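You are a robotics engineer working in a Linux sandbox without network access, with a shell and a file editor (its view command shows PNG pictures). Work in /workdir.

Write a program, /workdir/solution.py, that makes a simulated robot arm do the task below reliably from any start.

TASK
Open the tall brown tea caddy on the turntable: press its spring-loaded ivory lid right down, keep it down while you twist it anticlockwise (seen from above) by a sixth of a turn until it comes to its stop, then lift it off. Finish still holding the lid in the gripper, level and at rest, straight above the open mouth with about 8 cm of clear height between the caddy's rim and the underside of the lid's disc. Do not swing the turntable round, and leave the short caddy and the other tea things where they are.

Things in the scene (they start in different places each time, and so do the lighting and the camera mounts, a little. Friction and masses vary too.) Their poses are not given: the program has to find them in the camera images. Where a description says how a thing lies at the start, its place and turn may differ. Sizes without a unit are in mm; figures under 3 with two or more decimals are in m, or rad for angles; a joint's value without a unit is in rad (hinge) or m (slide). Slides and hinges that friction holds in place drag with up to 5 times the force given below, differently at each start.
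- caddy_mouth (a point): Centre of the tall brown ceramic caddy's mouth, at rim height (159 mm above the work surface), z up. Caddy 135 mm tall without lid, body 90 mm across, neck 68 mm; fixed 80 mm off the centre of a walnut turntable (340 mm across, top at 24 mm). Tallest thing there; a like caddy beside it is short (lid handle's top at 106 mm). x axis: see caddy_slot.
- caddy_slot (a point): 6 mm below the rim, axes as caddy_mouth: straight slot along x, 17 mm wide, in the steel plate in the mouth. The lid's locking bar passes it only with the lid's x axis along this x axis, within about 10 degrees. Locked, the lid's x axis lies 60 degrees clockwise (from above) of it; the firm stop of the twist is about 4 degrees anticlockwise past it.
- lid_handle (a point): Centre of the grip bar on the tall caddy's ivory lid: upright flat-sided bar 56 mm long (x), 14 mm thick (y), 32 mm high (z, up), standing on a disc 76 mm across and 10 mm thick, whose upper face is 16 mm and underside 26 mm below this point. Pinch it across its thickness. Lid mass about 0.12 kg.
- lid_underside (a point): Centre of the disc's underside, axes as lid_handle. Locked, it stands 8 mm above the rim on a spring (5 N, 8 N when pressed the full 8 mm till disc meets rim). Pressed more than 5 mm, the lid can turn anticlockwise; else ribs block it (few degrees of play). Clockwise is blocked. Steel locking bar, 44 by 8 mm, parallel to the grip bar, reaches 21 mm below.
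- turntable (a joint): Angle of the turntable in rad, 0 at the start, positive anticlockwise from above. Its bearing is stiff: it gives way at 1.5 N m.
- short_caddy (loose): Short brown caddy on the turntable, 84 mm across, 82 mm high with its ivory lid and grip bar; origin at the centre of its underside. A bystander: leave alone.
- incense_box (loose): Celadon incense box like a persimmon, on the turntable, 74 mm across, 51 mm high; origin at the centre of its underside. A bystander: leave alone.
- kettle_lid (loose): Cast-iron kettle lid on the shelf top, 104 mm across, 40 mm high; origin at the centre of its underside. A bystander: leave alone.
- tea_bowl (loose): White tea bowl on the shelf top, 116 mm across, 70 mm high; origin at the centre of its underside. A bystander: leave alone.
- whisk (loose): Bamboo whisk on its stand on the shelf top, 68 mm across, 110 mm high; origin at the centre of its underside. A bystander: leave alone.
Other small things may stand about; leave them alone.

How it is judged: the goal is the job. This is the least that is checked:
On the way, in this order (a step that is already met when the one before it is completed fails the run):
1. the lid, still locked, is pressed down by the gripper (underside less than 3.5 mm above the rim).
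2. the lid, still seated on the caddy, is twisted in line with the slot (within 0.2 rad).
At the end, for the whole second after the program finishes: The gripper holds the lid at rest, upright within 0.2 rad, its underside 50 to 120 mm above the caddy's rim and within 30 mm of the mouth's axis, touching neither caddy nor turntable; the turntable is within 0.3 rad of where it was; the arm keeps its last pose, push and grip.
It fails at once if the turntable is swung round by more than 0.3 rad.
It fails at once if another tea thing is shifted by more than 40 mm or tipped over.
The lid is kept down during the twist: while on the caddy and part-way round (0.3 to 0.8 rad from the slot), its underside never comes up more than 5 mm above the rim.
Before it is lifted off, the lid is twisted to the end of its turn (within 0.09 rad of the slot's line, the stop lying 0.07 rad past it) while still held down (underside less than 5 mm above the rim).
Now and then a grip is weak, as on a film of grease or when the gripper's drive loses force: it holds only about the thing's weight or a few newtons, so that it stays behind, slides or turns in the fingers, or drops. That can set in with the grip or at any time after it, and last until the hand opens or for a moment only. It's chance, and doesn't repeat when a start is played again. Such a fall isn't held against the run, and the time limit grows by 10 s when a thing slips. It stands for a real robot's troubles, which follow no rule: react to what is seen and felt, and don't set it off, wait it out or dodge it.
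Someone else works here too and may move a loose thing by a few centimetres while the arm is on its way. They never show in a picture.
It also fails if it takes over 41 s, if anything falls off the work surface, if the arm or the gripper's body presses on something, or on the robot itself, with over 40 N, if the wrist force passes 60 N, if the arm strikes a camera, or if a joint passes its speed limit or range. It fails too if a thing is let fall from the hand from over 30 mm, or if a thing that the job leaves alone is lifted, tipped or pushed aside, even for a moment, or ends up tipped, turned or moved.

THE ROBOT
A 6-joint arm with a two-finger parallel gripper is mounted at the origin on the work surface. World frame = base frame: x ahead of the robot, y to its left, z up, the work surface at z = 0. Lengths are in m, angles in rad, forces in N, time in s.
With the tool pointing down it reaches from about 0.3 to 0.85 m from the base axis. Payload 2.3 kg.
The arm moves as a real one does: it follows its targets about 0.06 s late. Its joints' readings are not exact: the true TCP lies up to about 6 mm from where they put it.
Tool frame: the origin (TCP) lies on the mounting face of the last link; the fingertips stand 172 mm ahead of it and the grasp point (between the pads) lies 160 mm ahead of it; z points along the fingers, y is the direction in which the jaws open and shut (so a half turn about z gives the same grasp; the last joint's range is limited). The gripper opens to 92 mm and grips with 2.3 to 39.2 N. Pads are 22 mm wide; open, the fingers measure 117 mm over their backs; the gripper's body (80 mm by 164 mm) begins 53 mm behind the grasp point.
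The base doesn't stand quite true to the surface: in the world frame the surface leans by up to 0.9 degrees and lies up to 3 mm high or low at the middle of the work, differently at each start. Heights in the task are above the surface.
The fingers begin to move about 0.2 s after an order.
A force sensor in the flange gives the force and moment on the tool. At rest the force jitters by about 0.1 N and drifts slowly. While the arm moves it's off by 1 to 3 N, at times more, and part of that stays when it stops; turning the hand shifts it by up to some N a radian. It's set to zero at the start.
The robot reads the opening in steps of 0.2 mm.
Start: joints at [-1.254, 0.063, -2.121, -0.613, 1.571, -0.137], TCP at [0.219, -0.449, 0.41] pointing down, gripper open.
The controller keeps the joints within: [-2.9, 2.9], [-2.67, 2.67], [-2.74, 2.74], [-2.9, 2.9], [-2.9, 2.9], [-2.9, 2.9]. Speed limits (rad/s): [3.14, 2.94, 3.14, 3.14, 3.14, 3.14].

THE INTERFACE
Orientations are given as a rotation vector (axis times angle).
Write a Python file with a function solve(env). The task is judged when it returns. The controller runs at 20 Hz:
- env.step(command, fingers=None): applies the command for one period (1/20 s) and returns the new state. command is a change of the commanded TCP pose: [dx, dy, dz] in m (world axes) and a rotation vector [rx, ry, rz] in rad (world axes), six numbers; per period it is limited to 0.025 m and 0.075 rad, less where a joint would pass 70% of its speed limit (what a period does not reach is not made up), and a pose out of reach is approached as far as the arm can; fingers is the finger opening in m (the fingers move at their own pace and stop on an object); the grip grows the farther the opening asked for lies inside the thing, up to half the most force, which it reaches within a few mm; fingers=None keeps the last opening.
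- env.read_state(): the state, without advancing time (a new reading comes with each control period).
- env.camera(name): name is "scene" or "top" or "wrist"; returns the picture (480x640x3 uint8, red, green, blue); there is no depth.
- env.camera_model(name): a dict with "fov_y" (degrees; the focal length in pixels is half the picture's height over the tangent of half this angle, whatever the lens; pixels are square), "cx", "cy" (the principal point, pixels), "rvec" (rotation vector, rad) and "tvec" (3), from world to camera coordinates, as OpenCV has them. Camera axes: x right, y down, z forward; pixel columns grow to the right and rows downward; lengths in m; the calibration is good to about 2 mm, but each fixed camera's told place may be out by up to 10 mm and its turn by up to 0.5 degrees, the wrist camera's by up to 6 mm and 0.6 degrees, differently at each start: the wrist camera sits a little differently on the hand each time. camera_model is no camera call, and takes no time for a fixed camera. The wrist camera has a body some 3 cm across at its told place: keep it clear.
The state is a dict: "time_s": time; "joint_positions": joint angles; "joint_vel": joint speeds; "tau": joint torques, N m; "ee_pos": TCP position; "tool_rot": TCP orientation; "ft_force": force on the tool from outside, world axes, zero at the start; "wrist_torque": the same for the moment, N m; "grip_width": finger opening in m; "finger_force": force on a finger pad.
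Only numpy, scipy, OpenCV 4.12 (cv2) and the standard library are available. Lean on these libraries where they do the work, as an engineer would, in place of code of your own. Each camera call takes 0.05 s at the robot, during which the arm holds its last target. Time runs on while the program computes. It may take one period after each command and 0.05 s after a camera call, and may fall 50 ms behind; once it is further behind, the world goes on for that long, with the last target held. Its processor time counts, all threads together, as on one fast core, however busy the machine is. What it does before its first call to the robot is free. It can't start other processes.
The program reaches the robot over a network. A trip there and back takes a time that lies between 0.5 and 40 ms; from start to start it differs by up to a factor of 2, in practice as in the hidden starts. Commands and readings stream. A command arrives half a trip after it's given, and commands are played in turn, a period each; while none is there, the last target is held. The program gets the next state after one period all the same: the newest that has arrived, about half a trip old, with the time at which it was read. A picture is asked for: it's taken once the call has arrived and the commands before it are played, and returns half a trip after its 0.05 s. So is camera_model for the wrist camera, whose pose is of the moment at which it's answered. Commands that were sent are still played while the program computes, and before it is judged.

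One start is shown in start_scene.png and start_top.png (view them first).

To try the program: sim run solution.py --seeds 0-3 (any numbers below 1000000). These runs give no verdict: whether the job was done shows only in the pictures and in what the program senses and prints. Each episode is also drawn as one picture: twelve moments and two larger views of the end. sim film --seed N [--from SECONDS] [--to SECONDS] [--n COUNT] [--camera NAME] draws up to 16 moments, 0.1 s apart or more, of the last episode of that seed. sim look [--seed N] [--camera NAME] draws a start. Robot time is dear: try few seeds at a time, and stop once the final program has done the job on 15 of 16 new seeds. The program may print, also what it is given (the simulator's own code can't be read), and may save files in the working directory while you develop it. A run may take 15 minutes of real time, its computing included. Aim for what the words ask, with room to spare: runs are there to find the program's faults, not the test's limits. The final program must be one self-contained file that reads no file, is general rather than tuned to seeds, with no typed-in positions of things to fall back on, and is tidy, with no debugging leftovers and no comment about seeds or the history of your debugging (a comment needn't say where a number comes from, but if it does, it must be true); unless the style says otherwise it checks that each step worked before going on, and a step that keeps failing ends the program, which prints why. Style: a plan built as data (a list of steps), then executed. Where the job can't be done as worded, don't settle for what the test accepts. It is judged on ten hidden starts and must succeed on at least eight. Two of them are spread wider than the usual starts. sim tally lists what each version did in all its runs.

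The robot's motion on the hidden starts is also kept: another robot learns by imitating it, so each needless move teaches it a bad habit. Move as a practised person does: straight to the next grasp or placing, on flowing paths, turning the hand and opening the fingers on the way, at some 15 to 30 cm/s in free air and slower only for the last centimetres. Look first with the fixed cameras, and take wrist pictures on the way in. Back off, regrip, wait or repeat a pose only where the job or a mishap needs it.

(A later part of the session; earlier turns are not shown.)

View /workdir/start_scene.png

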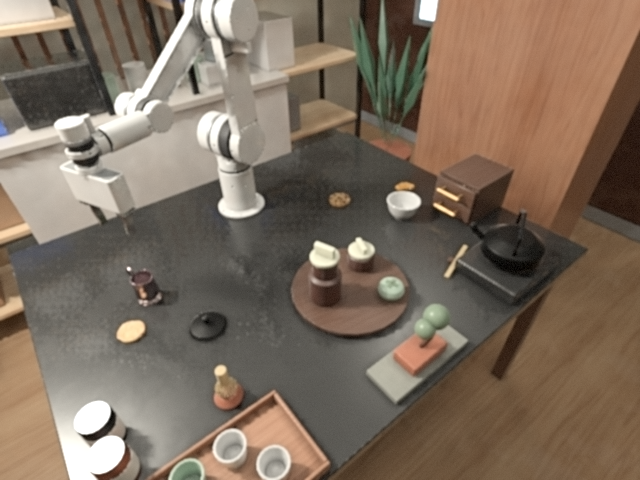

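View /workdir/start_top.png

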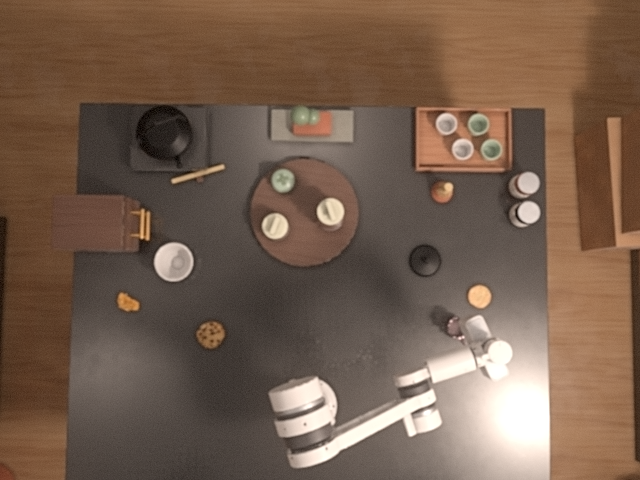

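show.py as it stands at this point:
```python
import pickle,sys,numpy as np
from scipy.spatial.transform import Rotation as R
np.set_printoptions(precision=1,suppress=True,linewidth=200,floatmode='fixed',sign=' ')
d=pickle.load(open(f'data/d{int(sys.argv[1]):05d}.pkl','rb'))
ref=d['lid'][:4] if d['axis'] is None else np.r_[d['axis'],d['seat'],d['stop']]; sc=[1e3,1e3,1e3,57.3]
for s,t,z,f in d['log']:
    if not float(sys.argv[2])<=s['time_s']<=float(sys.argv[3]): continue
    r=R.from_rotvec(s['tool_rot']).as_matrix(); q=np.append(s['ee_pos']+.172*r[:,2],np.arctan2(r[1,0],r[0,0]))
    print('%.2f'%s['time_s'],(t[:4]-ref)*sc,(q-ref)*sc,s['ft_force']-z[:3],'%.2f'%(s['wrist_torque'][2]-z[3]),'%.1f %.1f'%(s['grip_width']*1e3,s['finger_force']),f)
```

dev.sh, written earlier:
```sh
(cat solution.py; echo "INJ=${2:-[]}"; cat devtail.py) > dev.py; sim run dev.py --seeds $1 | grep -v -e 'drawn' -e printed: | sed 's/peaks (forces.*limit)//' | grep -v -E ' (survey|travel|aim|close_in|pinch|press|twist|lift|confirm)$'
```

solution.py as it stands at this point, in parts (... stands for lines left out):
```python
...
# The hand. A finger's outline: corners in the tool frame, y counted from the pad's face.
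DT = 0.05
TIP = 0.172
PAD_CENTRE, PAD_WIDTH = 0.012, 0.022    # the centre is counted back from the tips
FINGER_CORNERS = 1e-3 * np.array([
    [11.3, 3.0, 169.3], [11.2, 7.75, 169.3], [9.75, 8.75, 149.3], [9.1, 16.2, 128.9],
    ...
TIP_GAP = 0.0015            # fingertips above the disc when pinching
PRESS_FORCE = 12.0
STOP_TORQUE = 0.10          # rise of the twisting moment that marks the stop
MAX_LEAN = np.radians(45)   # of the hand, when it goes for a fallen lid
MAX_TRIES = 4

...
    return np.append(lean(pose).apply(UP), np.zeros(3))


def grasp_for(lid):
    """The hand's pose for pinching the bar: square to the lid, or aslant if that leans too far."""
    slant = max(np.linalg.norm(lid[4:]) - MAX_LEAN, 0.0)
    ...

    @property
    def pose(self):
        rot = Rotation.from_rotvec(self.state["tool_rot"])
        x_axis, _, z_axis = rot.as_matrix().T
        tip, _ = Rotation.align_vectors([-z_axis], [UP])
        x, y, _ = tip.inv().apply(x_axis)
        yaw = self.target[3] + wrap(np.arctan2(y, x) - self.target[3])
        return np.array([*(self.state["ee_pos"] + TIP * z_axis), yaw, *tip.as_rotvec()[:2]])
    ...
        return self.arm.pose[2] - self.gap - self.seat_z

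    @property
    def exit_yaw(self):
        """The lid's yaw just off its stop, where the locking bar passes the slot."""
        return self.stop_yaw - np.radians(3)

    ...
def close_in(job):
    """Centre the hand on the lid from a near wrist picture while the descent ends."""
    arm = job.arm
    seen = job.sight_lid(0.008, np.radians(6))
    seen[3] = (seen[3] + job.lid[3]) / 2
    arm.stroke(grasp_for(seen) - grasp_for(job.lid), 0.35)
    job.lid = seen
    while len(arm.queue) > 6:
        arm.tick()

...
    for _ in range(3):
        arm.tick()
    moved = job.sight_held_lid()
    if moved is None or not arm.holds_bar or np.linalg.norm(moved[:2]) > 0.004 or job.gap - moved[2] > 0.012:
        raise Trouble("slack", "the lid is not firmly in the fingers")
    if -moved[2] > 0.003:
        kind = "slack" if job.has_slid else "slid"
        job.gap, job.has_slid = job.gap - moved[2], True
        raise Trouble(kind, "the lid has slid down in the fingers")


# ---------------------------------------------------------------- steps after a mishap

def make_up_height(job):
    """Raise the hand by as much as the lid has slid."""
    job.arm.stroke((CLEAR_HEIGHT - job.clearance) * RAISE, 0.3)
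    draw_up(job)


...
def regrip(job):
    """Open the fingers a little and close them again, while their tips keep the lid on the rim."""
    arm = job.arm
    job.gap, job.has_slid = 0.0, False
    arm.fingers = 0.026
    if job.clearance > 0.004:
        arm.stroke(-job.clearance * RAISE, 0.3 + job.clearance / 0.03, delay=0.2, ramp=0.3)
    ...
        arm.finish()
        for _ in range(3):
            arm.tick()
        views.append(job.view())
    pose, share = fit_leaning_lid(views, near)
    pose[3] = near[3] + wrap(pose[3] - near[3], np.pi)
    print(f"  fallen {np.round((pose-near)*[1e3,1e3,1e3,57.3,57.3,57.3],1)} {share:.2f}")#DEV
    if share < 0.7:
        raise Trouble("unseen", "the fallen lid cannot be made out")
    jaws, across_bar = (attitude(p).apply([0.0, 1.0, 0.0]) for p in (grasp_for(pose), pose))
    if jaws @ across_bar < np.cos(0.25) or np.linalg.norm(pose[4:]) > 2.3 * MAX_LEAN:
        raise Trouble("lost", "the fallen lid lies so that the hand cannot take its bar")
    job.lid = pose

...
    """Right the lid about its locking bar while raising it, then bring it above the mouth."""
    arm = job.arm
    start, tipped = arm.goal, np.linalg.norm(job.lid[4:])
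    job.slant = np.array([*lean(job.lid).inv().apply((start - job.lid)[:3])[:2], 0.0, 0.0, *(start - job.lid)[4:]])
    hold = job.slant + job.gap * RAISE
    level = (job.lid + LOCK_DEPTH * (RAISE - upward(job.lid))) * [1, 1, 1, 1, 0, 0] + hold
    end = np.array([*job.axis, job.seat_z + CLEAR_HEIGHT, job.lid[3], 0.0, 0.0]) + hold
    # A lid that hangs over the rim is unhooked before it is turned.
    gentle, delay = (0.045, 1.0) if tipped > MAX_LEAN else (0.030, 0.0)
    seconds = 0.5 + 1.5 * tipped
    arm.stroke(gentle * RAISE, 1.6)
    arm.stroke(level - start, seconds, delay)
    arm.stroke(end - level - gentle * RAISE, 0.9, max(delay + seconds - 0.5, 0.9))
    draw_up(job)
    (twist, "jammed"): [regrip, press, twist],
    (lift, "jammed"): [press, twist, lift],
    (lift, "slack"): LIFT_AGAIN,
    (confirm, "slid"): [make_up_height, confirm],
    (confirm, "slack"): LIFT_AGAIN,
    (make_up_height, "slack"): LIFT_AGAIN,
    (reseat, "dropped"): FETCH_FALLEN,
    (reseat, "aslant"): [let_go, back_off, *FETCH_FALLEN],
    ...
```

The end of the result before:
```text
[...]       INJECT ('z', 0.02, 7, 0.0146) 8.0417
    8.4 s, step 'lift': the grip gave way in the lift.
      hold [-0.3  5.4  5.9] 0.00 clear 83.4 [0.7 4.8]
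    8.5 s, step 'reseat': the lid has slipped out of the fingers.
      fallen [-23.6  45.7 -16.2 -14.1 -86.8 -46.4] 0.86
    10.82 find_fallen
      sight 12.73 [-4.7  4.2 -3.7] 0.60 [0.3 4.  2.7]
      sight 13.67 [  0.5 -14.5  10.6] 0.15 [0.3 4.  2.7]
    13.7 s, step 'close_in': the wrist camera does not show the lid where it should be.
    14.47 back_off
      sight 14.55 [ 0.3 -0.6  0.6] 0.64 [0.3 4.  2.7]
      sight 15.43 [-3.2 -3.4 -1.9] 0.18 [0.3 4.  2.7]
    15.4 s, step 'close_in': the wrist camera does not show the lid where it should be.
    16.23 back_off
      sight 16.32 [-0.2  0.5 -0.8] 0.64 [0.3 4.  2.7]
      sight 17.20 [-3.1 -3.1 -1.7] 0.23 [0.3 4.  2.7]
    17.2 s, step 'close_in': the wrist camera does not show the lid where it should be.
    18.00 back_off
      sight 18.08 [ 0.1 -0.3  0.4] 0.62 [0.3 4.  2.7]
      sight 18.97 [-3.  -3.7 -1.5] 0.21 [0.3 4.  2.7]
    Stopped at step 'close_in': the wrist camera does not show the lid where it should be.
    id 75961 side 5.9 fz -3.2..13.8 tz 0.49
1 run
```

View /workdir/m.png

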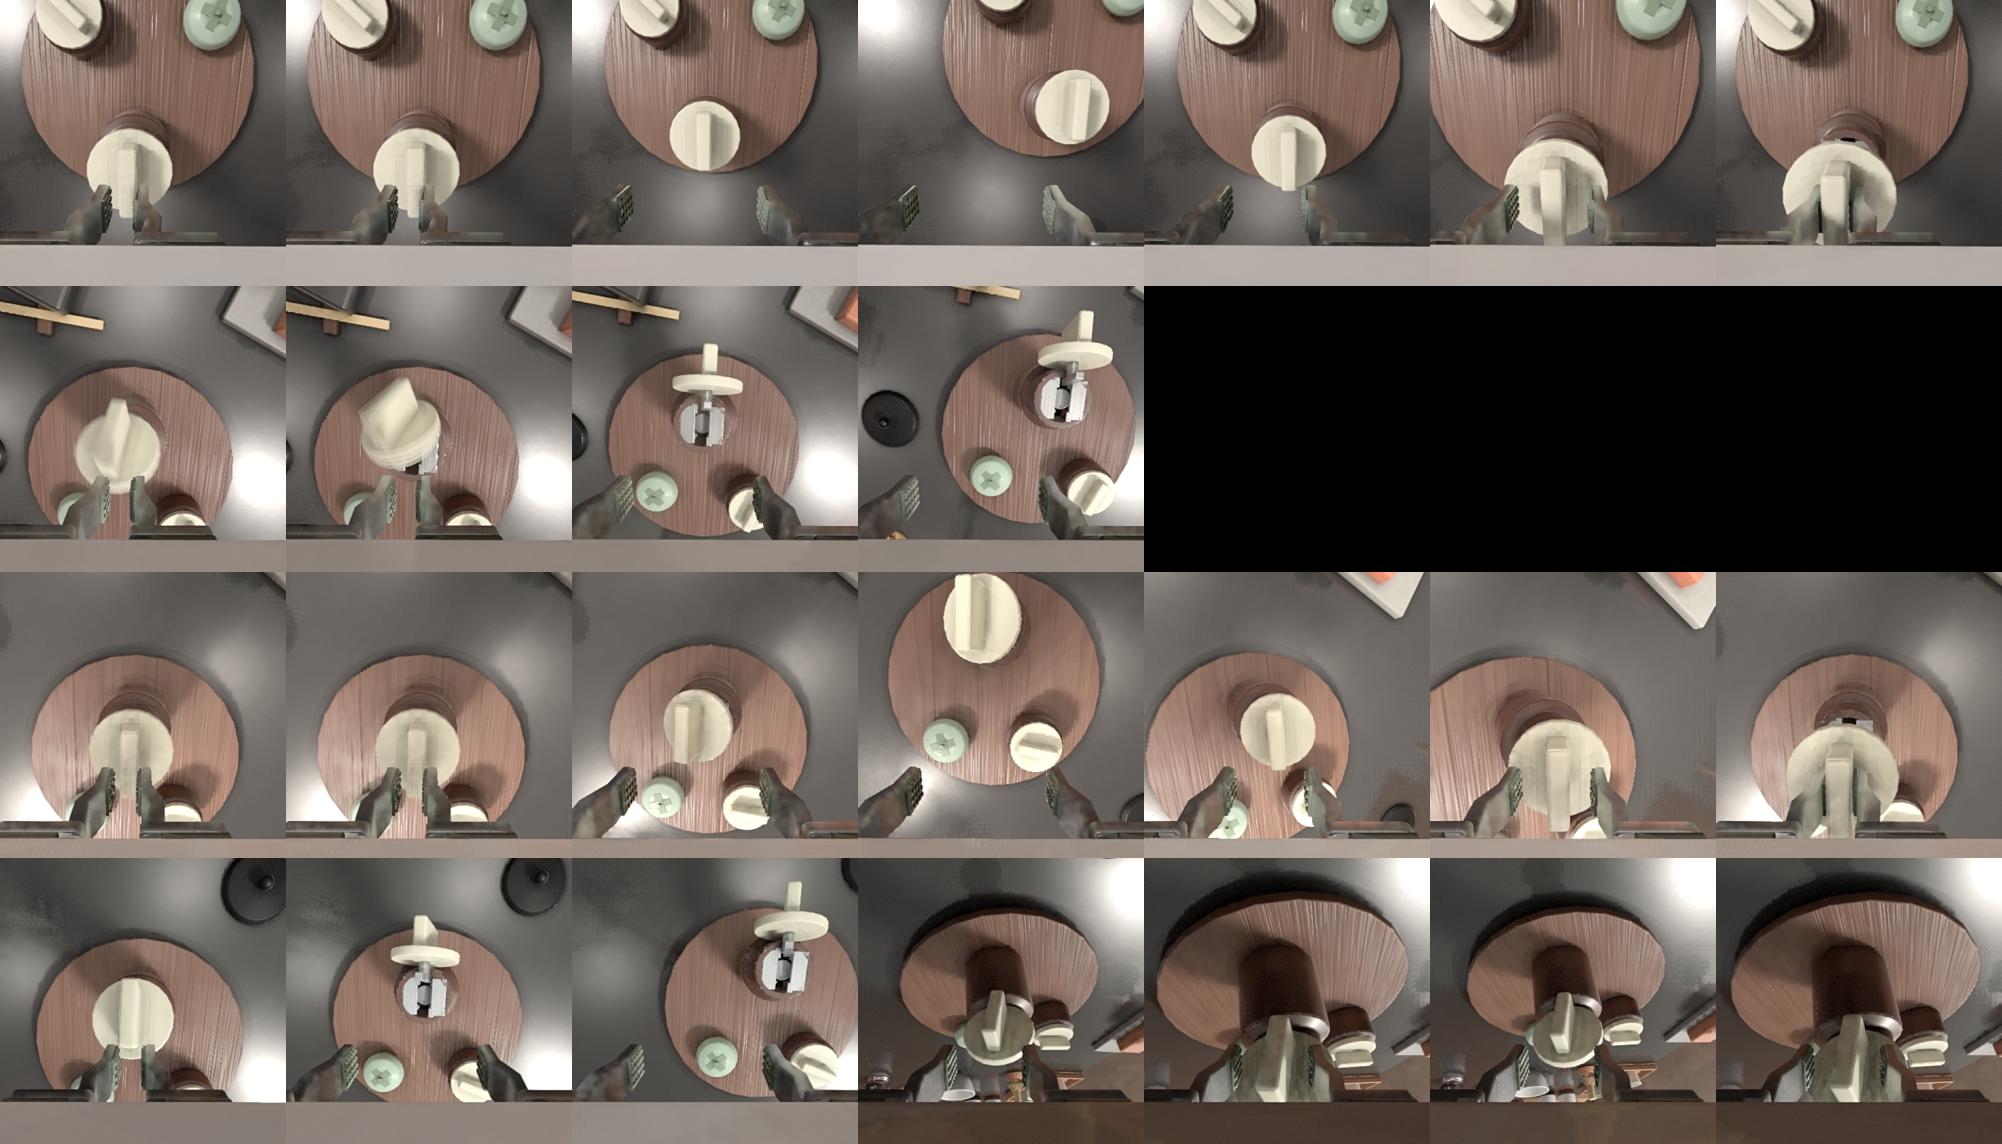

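```bash
cd /workdir; python3 - <<'E'
s=open('solution.py').read()
def rep(a,b):
    global s
    assert s.count(a)==1,a
    s=s.replace(a,b)
rep("MAX_LEAN = np.radians(45)   # of the hand, when it goes for a fallen lid","MAX_LEAN = np.radians(55)   # of the hand; a fallen lid that leans more is taken aslant")
a=s.index('def grasp_for'); b=s.index('# ---',a)
s=s[:a]+'''def pose_from(place, rotation, near_yaw):
    """The pose with this place and attitude, its yaw within a half turn of near_yaw."""
    tip, _ = Rotation.align_vectors([rotation.apply(UP)], [UP])
    yaw = (tip.inv() * rotation).as_rotvec()[2]
    return np.array([*place, near_yaw + wrap(yaw - near_yaw), *tip.as_rotvec()[:2]])


def on_its_side(pose):
    return np.linalg.norm(pose[4:]) > MAX_LEAN


def grasp_for(lid):
    """The hand's pose for pinching the bar: square to the lid, or aslant if that lies on its side."""
    if not on_its_side(lid):
        return lid + TIP_GAP * upward(lid)
    # The hand takes half of the lean, and less where that would stretch the arm.
    outward = max(upward(lid)[:2] @ lid[:2] / np.linalg.norm(lid[:2]), 0.0)
    slant = np.linalg.norm(lid[4:]) / 2 + 0.5 * outward
    back = slant * np.sign(attitude(lid).apply([1.0, 0.0, 0.0])[2])
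    hand = pose_from(lid[:3], attitude(lid) * Rotation.from_rotvec([0.0, back, 0.0]), lid[3])
    return hand + 0.6 * BAR_H * upward(lid) - PAD_CENTRE * upward(hand)


'''+s[b:]
rep("PAD_CENTRE, PAD_WIDTH = 0.012, 0.022    # the centre is counted back from the tips","PAD_CENTRE = 0.012          # behind the fingertips")
a=s.index('        rot = Rotation.from_rotvec(self.state["tool_rot"])\n'); b=s.index('\n    @property',a)
s=s[:a]+'''        rot = Rotation.from_rotvec(self.state["tool_rot"])
        place = self.state["ee_pos"] + TIP * rot.apply(UP)
        return pose_from(place, rot * Rotation.from_rotvec([np.pi, 0.0, 0.0]), self.target[3])
'''+s[b:]
rep('''    seen = job.sight_lid(0.008, np.radians(6))
    seen[3] = (seen[3] + job.lid[3]) / 2
    arm.stroke(grasp_for(seen) - grasp_for(job.lid), 0.35)
    job.lid = seen
''','''    if not on_its_side(job.lid):    # from aslant, the hand itself hides the disc
        seen = job.sight_lid(0.008, np.radians(6))
        seen[3] = (seen[3] + job.lid[3]) / 2
        arm.stroke(seen - job.lid, 0.35)
        job.lid = seen
''')
a=s.index('    jaws, across_bar'); b=s.index('        raise Trouble("lost", "the fallen lid lies so',a)
s=s[:a]+"    if on_its_side(grasp_for(pose)):\n"+s[b:]
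a=s.index('    job.slant = np.array([*lean'); b=s.index('    end = np.array',a)
s=s[:a]+'''    level = (job.lid + LOCK_DEPTH * (RAISE - upward(job.lid))) * [1, 1, 1, 1, 0, 0]
    righting = lean(job.lid).inv()
    hold = pose_from(righting.apply((start - job.lid)[:3]), righting * attitude(start), job.lid[3]) - job.lid[3] * TURN
    job.slant = hold - job.gap * RAISE
'''+s[b:]
rep("(0.045, 1.0) if tipped > MAX_LEAN else","(0.045, 1.0) if on_its_side(job.lid) else")
rep("arm.stroke(level - start, seconds, delay)","arm.stroke(level + hold - start, seconds, delay)")
rep("job.lid[3], 0.0, 0.0]) + hold\n","job.lid[3], 0.0, 0.0])\n")
rep('''    if moved is None or not arm.holds_bar or np.linalg.norm(moved[:2]) > 0.004 or job.gap - moved[2] > 0.012:
        raise Trouble("slack", "the lid is not firmly in the fingers")
    if -moved[2] > 0.003:
        kind = "slack" if job.has_slid else "slid"
        job.gap, job.has_slid = job.gap - moved[2], True
        raise Trouble(kind, "the lid has slid down in the fingers")
''','''    allowed = 0.012 if on_its_side(job.lid) else 0.004
    if moved is None or not arm.holds_bar or np.linalg.norm(moved[:2]) > allowed or moved[2] < -0.012:
        raise Trouble("slack", "the lid is not firmly in the fingers")
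    job.gap -= moved[2]
    if moved[2] < -0.003:
        kind, job.has_slid = "slack" if job.has_slid else "off", True
        raise Trouble(kind, "the lid has slid down in the fingers")
    if np.linalg.norm(job.way_to_goal) > 0.010:
        raise Trouble("off", "the lid is not where it should be held")
''')
rep('''    @property
    def exit_yaw''','''    @property
    def way_to_goal(self):
        """From the held lid to its place above the mouth."""
        return np.append(self.axis - (self.arm.pose - self.slant)[:2], CLEAR_HEIGHT - self.clearance)

    @property
    def exit_yaw''')
rep('''def make_up_height(job):
    """Raise the hand by as much as the lid has slid."""
    job.arm.stroke((CLEAR_HEIGHT - job.clearance) * RAISE, 0.3)
''','''def make_up(job):
    """Move the hand by as much as the lid is off its place above the mouth."""
    job.arm.stroke(np.append(job.way_to_goal, np.zeros(3)), 0.4)
''')
rep('(confirm, "slid"): [make_up_height, confirm]','(confirm, "off"): [make_up, confirm]')
rep('(make_up_height, "slack")','(make_up, "slack")')
rep('''        views.append(job.view())
''','''        views.append(job.view())
    arm.target = arm.pose
''')
rep("job.gap, job.has_slid = 0.0, False\n","job.gap, job.slant, job.has_slid = 0.0, np.zeros(6), False\n")
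open('solution.py','w').write(s)
E
sh dev.sh 19,18 "[('z',0.06,7,0.0146)]";  sh dev.sh 27 "[('z',0.02,7,0.0146)]"; ls -t pics | head -3
```

```text
seed 19: ran (36.72 s, 0.25 s of it while the program computed)
  : {'wrist_N': 13.33, 'joint_speed': 0.66}
      sight 3.34 [-2.9 -7.4 11. ] 0.92 [-1.3 -3.   0. ]
      sight 4.21 [-1.8 -0.2 -4.7] 0.69 [-1.3 -3.   0. ]
      stop 2.7 seat -0.0 gap 1.9
      INJECT ('z', 0.06, 7, 0.0146) 8.9083
      hold [ 1.7 -1.1  1.9] 0.00 clear 82.6 [ 2.8 -1.3]
    9.4 s, step 'confirm': the lid is not firmly in the fingers.
      hold [ 7.1  2.3 12.4] 0.00 clear 93.0 [8.2 2.1]
    9.4 s, step 'reseat': the lid has slipped out of the fingers.
      fallen [ 50.2  15.8 -17.6  -0.6 -39.6  88. ] 0.86
    11.49 find_fallen
      sight 12.68 [-4.8 -1.6  5. ] 0.40 [-1.3 -3.   0. ]
    12.7 s, step 'aim': the wrist camera does not show the lid where it should be.
    13.08 back_off
      sight 13.15 [-3.1  0.3  3.2] 0.47 [-1.3 -3.   0. ]
    19.20 lift_fallen
      hold [ 46.5  18.2 -48.7] 0.26 clear 32.3 [46.6 17.7]
    19.4 s, step 'confirm': the lid is not firmly in the fingers.
      hold [ 50.   19.6 -52.3] 0.24 clear 28.7 [50.2 19.1]
    19.5 s, step 'reseat': the lid has slipped out of the fingers.
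      fallen [ 48.1  20.6 -17.3  -6.3 -40.8  87.6] 0.75
    23.68 find_fallen
      sight 24.88 [-4.9 -1.6  5.4] 0.43 [-1.3 -3.   0. ]
    30.93 lift_fallen
      hold [-5.   0.7 -1.8] 0.00 clear 79.1 [-4.9  0.2]
    31.1 s, step 'confirm': the lid is not firmly in the fingers.
      hold [-5.6  0.6 -1.2] 0.00 clear 79.7 [-5.4  0.1]
    31.2 s, step 'reseat': the lid has slipped out of the fingers.
    Stopped at step 'find_fallen': the lid has fallen off the caddy.
    id 37166 side 3.8 fz -5.0..13.8 tz 0.29
seed 18: ran (12.02 s)
  : {'wrist_N': 14.12, 'joint_speed': 0.29}
      sight 2.88 [ 0.4 -4.9  7.2] 0.94 [-3.3  1.  -4.7]
      sight 3.76 [-1.2 -1.  -1.6] 0.73 [-3.3  1.  -4.7]
      stop 2.6 seat -0.0 gap 1.8
      INJECT ('z', 0.06, 7, 0.0146) 8.1083
      hold [ -1.    5.3 -35. ] 0.22 clear 45.6 [0.  5.1]
    8.6 s, step 'confirm': the lid is not firmly in the fingers.
      hold [ -0.7   6.4 -40.4] 0.21 clear 40.0 [0.3 6.2]
    8.7 s, step 'reseat': the lid has slipped out of the fingers.
    Stopped at step 'find_fallen': the lid has fallen off the caddy.
    id 19956 side 5.7 fz -2.6..13.8 tz 0.33
2 run
seed 27: ran (20.82 s, 0.13 s of it while the program computed)
  : {'wrist_N': 13.28, 'joint_speed': 0.42}
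      sight 2.87 [-7.6 11.3  7.6] 0.95 [0.3 4.  2.7]
      sight 3.74 [-0.9  0.3 -0.7] 0.66 [0.3 4.  2.7]
      stop 2.2 seat 0.5 gap 2.0
      INJECT ('z', 0.02, 7, 0.0146) 8.0417
    8.4 s, step 'lift': the grip gave way in the lift.
      hold [-3.7  0.3 -1.8] 0.00 clear 75.7 [-2.7 -0.2]
    8.5 s, step 'reseat': the lid has slipped out of the fingers.
      fallen [-22.9  46.2 -16.3 -12.7 -86.5 -46.3] 0.83
    10.82 find_fallen
      sight 12.74 [ 15.9  24.6 -39.6] 0.32 [0.3 4.  2.7]
    12.7 s, step 'aim': the wrist camera does not show the lid where it should be.
    13.14 back_off
      sight 13.22 [-3.8  3.5 -2.9] 0.68 [0.3 4.  2.7]
    19.27 lift_fallen
      hold [ 0.7 -2.3  2.7] 0.50 clear 83.8 [ 0.6 -2.1]
    Done: the lid is held 84 mm above the rim.
    id 75961 side 5.9 fz -3.2..13.7 tz 0.49
1 run
film_94_27.png
film_93_19.png
film_93_18.png
```

View /workdir/pics/film_94_27.png

```bash
cd /workdir; sed -i 's/\[3:\]/[5:]/;s/\[:7\]/[:14]/' v6.py; python3 - <<'E'
import pickle,cv2,numpy as np
rows=[]
for n,idx in ((37166,[6,7,8,9,11,13]),(37166,[14,15,16,17,0,0]),(19956,[3,4,5,6,0,0]),(75961,[4,5,6,7,8,0])):
    P=[p for p in pickle.load(open(f'data/d{n}.pkl','rb'))['pics'] if p[0]=='wrist']
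    rows.append(np.hstack([cv2.resize(P[min(i,len(P)-1)][1][:420,110:530],None,fx=.78,fy=.78,interpolation=cv2.INTER_AREA) for i in idx]))
cv2.imwrite('m.png',np.vstack(rows)[...,::-1])
E
python3 show.py 37166 13.9 17 | awk 'NR%2'; python3 show.py 37166 25.8 31.2 | awk 'NR%4==0'
```

View /workdir/m.png

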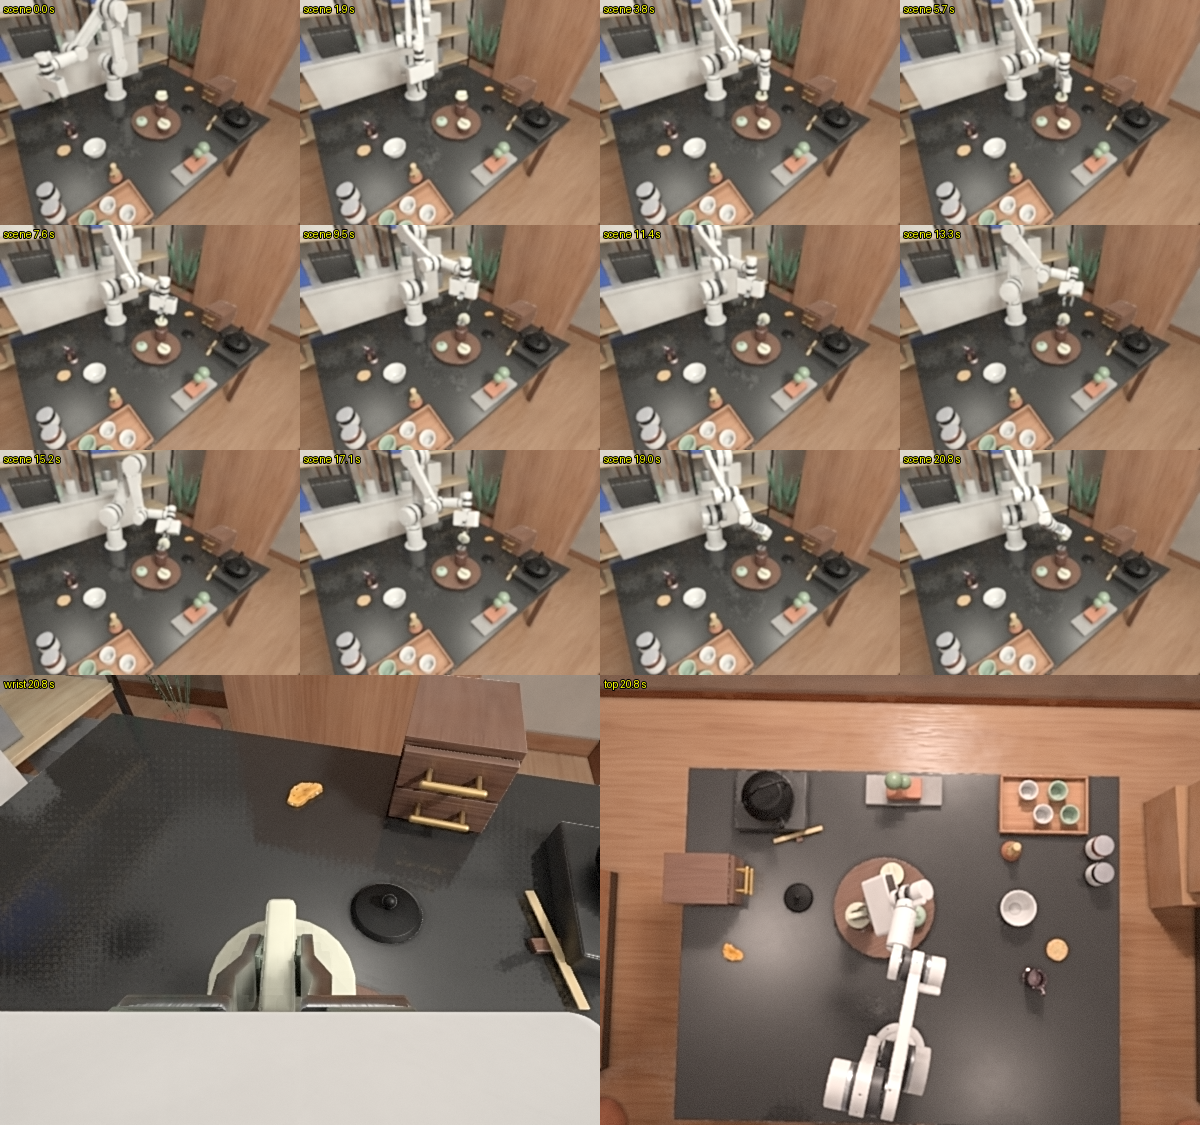

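```text
13.90 [71.9 26.9 -2.5 -5.1] [71.7 26.1 -0.6 -4.2] [-0.5  0.2 -0.2] -0.00 44.1 0.0 0.044
14.00 [70.1 26.5 -7.3 -5.1] [69.4 25.6 -7.1 -4.2] [ 0.4 -0.2  0.2] -0.00 44.1 0.0 0.044
14.10 [ 69.0  26.3 -10.2  -5.1] [ 69.1  25.6 -10.3  -4.3] [-0.1  0.5  0.3] 0.00 44.1 0.0 0.044
14.20 [ 68.0  26.1 -13.0  -5.1] [ 69.3  25.6 -11.5  -4.3] [-0.2  0.5  0.9] -0.00 44.1 0.0 0.044
14.30 [ 67.0  25.8 -15.8  -5.1] [ 68.5  25.5 -13.6  -4.3] [ 0.5  0.3  0.9] -0.01 44.1 0.0 0.0
14.40 [ 66.2  25.7 -17.8  -5.1] [ 66.9  25.2 -16.6  -4.3] [-0.0 -0.7  0.2] 0.00 44.1 0.0 0.0
14.50 [ 66.0  25.6 -18.5  -5.1] [ 66.0  25.0 -18.3  -4.3] [-0.3  0.4 -0.2] 0.00 42.5 0.0 0.0
14.60 [ 65.9  25.6 -18.6  -5.1] [ 66.1  25.0 -18.4  -4.3] [ 0.1  0.3 -0.3] -0.01 31.9 0.0 0.0
14.70 [ 65.9  25.6 -18.6  -5.1] [ 66.2  25.0 -18.4  -4.3] [ 0.0 -0.2 -0.2] -0.01 19.1 0.0 0.0
14.80 [ 65.9  25.6 -18.6  -5.1] [ 66.2  25.1 -18.4  -4.3] [-0.5 -0.0 -0.4] -0.03 14.0 19.6 0.0
14.90 [ 65.9  25.6 -18.3  -5.1] [ 66.2  25.1 -18.4  -4.3] [-0.3  0.2 -0.5] -0.04 14.0 19.6 0.0
15.00 [ 65.9  25.6 -17.3  -5.1] [ 66.2  25.1 -18.2  -4.3] [-1.0 -0.1 -1.3] -0.03 14.0 19.6 0.0
15.10 [ 65.9  25.6 -15.5  -5.1] [ 66.1  25.1 -17.1  -4.3] [ 1.2  0.7 -1.7] -0.06 14.0 19.6 0.0
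15.20 [ 65.9  25.6 -12.6  -5.1] [ 66.2  25.1 -14.6  -4.3] [-0.4  1.2 -1.8] -0.05 14.0 19.6 0.0
15.30 [65.9 25.6 -8.8 -5.1] [ 66.3  25.1 -11.0  -4.3] [-0.2  0.2 -2.1] -0.01 14.0 19.6 0.0
15.40 [65.9 25.6 -4.1 -5.1] [66.3 25.1 -6.6 -4.3] [-0.1 -0.2 -2.2] -0.00 14.0 19.6 0.0
15.50 [65.9 25.6  1.2 -5.1] [66.3 25.1 -1.6 -4.3] [ 0.6  0.9 -1.9] -0.00 14.0 19.6 0.0
15.60 [65.9 25.6  6.6 -5.1] [66.4 25.1  3.9 -4.3] [ 0.8 -0.3 -2.3] -0.00 14.0 19.6 0.0
15.70 [65.9 25.6 11.9 -5.1] [66.4 25.1  9.4 -4.3] [ 0.0 -0.2 -1.7] 0.00 14.0 19.6 0.0
15.80 [65.9 25.6 16.6 -5.1] [66.5 25.1 14.6 -4.3] [-0.1 -0.0 -2.2] -0.00 14.0 19.6 0.0
15.90 [65.9 25.6 20.5 -5.1] [66.6 25.1 19.0 -4.3] [-0.1  0.6 -1.8] -0.01 14.0 19.6 0.0
16.00 [65.8 25.6 23.5 -5.0] [66.7 25.2 22.5 -4.3] [ 0.5  0.5 -2.8] -0.00 14.0 19.6 0.0
16.10 [65.6 25.5 25.8 -5.0] [66.6 25.6 25.7 -4.2] [ 0.7  0.8 -1.8] -0.00 14.0 19.6 0.0
16.20 [65.3 25.3 27.5 -5.0] [66.2 26.2 27.5 -4.2] [ 0.1  0.6 -2.2] -0.01 14.0 19.6 0.0
16.30 [64.8 25.1 28.8 -4.9] [65.4 26.4 28.7 -4.1] [-0.6  0.5 -2.1] -0.00 14.0 19.6 0.0
16.40 [64.1 24.8 30.2 -4.8] [64.9 26.3 30.1 -4.1] [-0.6  0.0 -2.1] -0.01 14.0 19.6 0.0
16.50 [63.3 24.4 32.0 -4.7] [64.1 25.9 31.8 -4.1] [ 0.8 -0.5 -2.4] -0.00 14.0 19.6 0.0
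16.60 [62.2 24.0 34.2 -4.5] [63.0 25.5 34.0 -4.1] [ 0.9  0.9 -2.2] -0.01 14.0 19.6 0.0
16.70 [61.0 23.4 36.8 -4.3] [61.9 25.0 36.7 -4.1] [ 0.2  0.7 -2.3] -0.01 14.0 19.6 0.0
16.80 [59.6 22.8 39.8 -4.1] [60.4 24.4 39.9 -4.1] [-0.5 -0.0 -1.9] -0.00 14.0 19.6 0.0
16.90 [58.0 22.1 43.1 -3.9] [58.8 23.8 43.4 -4.1] [-0.2 -0.0 -3.1] -0.01 14.0 19.6 0.0
17.00 [56.4 21.3 46.7 -3.7] [57.1 23.0 47.3 -4.1] [ 0.6  1.6 -2.9] -0.02 14.0 19.6 0.0
25.98 [ 68.3  30.1 -12.1  -4.9] [69.9 30.3 -9.2 -5.8] [-1.0  0.4  1.8] -0.01 44.1 0.0 0.044
26.18 [ 67.2  29.2 -15.9  -4.9] [ 67.3  28.9 -15.3  -5.8] [ 0.3  0.4 -0.6] -0.00 44.1 0.0 0.0
26.38 [ 67.1  29.1 -16.2  -4.9] [ 67.3  28.7 -16.0  -5.8] [ 0.2 -0.3  0.1] 0.00 25.5 0.0 0.0
26.57 [ 67.1  29.1 -16.1  -4.9] [ 67.3  28.7 -16.0  -5.8] [ 0.1 -0.1 -0.3] 0.03 14.0 19.5 0.0
26.77 [ 67.1  29.1 -14.2  -4.9] [ 67.3  28.7 -15.5  -5.8] [ 0.8  0.3 -1.4] 0.01 14.0 19.5 0.0
26.98 [67.1 29.1 -8.5 -4.9] [ 67.4  28.7 -10.6  -5.8] [-0.3 -0.4 -1.9] 0.00 14.0 19.5 0.0
27.18 [67.1 29.1  0.9 -4.9] [67.4 28.7 -1.8 -5.8] [-0.5  0.1 -1.4] 0.01 14.0 19.5 0.0
27.38 [67.1 29.1 11.6 -4.9] [67.5 28.7  9.1 -5.8] [-0.3  0.8 -1.8] -0.00 14.0 19.5 0.0
27.57 [67.1 29.1 21.0 -4.9] [67.6 28.7 19.2 -5.8] [ 0.5  0.1 -2.1] -0.00 14.0 19.5 0.0
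27.77 [66.9 29.0 27.1 -4.9] [67.7 28.8 26.6 -5.8] [ 0.0 -0.1 -1.9] 0.00 14.0 19.5 0.0
27.98 [66.2 28.7 30.5 -5.0] [67.3 28.6 30.4 -5.8] [ 0.6 -0.4 -1.5] 0.01 14.0 19.5 0.0
28.18 [64.9 28.1 33.4 -5.2] [66.1 28.1 33.2 -5.8] [-0.0 -0.2 -1.8] 0.01 14.0 19.5 0.0
28.38 [62.9 27.1 37.9 -5.5] [64.1 27.2 37.6 -5.8] [-0.1 -1.8 -2.3] 0.01 14.0 19.5 0.0
28.57 [60.1 25.8 43.8 -5.9] [61.3 26.0 44.0 -5.8] [ 1.1 -0.5 -2.2] -0.00 14.0 19.5 0.0
28.77 [56.7 24.2 51.0 -6.5] [57.7 24.5 51.6 -5.9] [ 1.0 -1.8 -2.3] 0.01 14.0 19.5 0.0
28.98 [53.0 22.5 58.8 -7.0] [53.7 22.7 60.7 -5.9] [ 1.7 -1.0 -2.6] 0.01 14.0 19.5 0.0
29.18 [49.3 20.8 66.8 -7.6] [49.7 20.9 68.3 -6.0] [-0.9  0.1 -2.7] 0.01 14.0 19.5 0.0
29.38 [45.9 19.2 74.2 -8.1] [46.2 19.1 74.0 -6.2] [ 0.8  0.5 -2.7] 0.00 14.0 19.5 0.0
29.57 [42.9 17.8 80.5 -8.5] [42.8 17.4 78.0 -6.7] [-0.0 -0.3 -2.6] -0.00 14.0 19.5 0.0
29.77 [40.7 16.8 85.3 -8.9] [41.0 16.3 83.3 -7.3] [ 0.9 -0.4 -3.3] 0.00 14.0 19.5 0.0
29.98 [39.2 16.1 88.5 -9.1] [39.5 15.5 87.5 -8.1] [ 0.5 -1.1 -3.4] -0.00 14.0 19.5 0.0
30.18 [37.3 15.2 90.4 -9.2] [38.4 15.1 90.5 -8.8] [ 1.3  0.0 -3.4] 0.01 14.0 19.5 0.0
30.38 [30.0 12.1 92.5 -9.3] [33.5 13.1 93.4 -9.1] [ 0.5  0.2 -2.1] 0.00 14.0 19.5 0.0
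30.57 [19.0  7.4 94.8 -9.3] [22.4  8.4 94.4 -9.6] [ 0.2 -0.1 -3.2] 0.01 14.0 19.5 0.0
30.77 [12.0  4.5 96.2 -9.3] [13.3  4.5 97.0 -9.5] [ 0.1 -0.3 -2.7] -0.00 14.0 19.5 0.0
30.98 [11.0  4.0 96.4 -9.3] [11.1  3.5 97.3 -9.4] [ 0.6 -0.2 -2.9] 0.00 14.0 19.5 0.0
```

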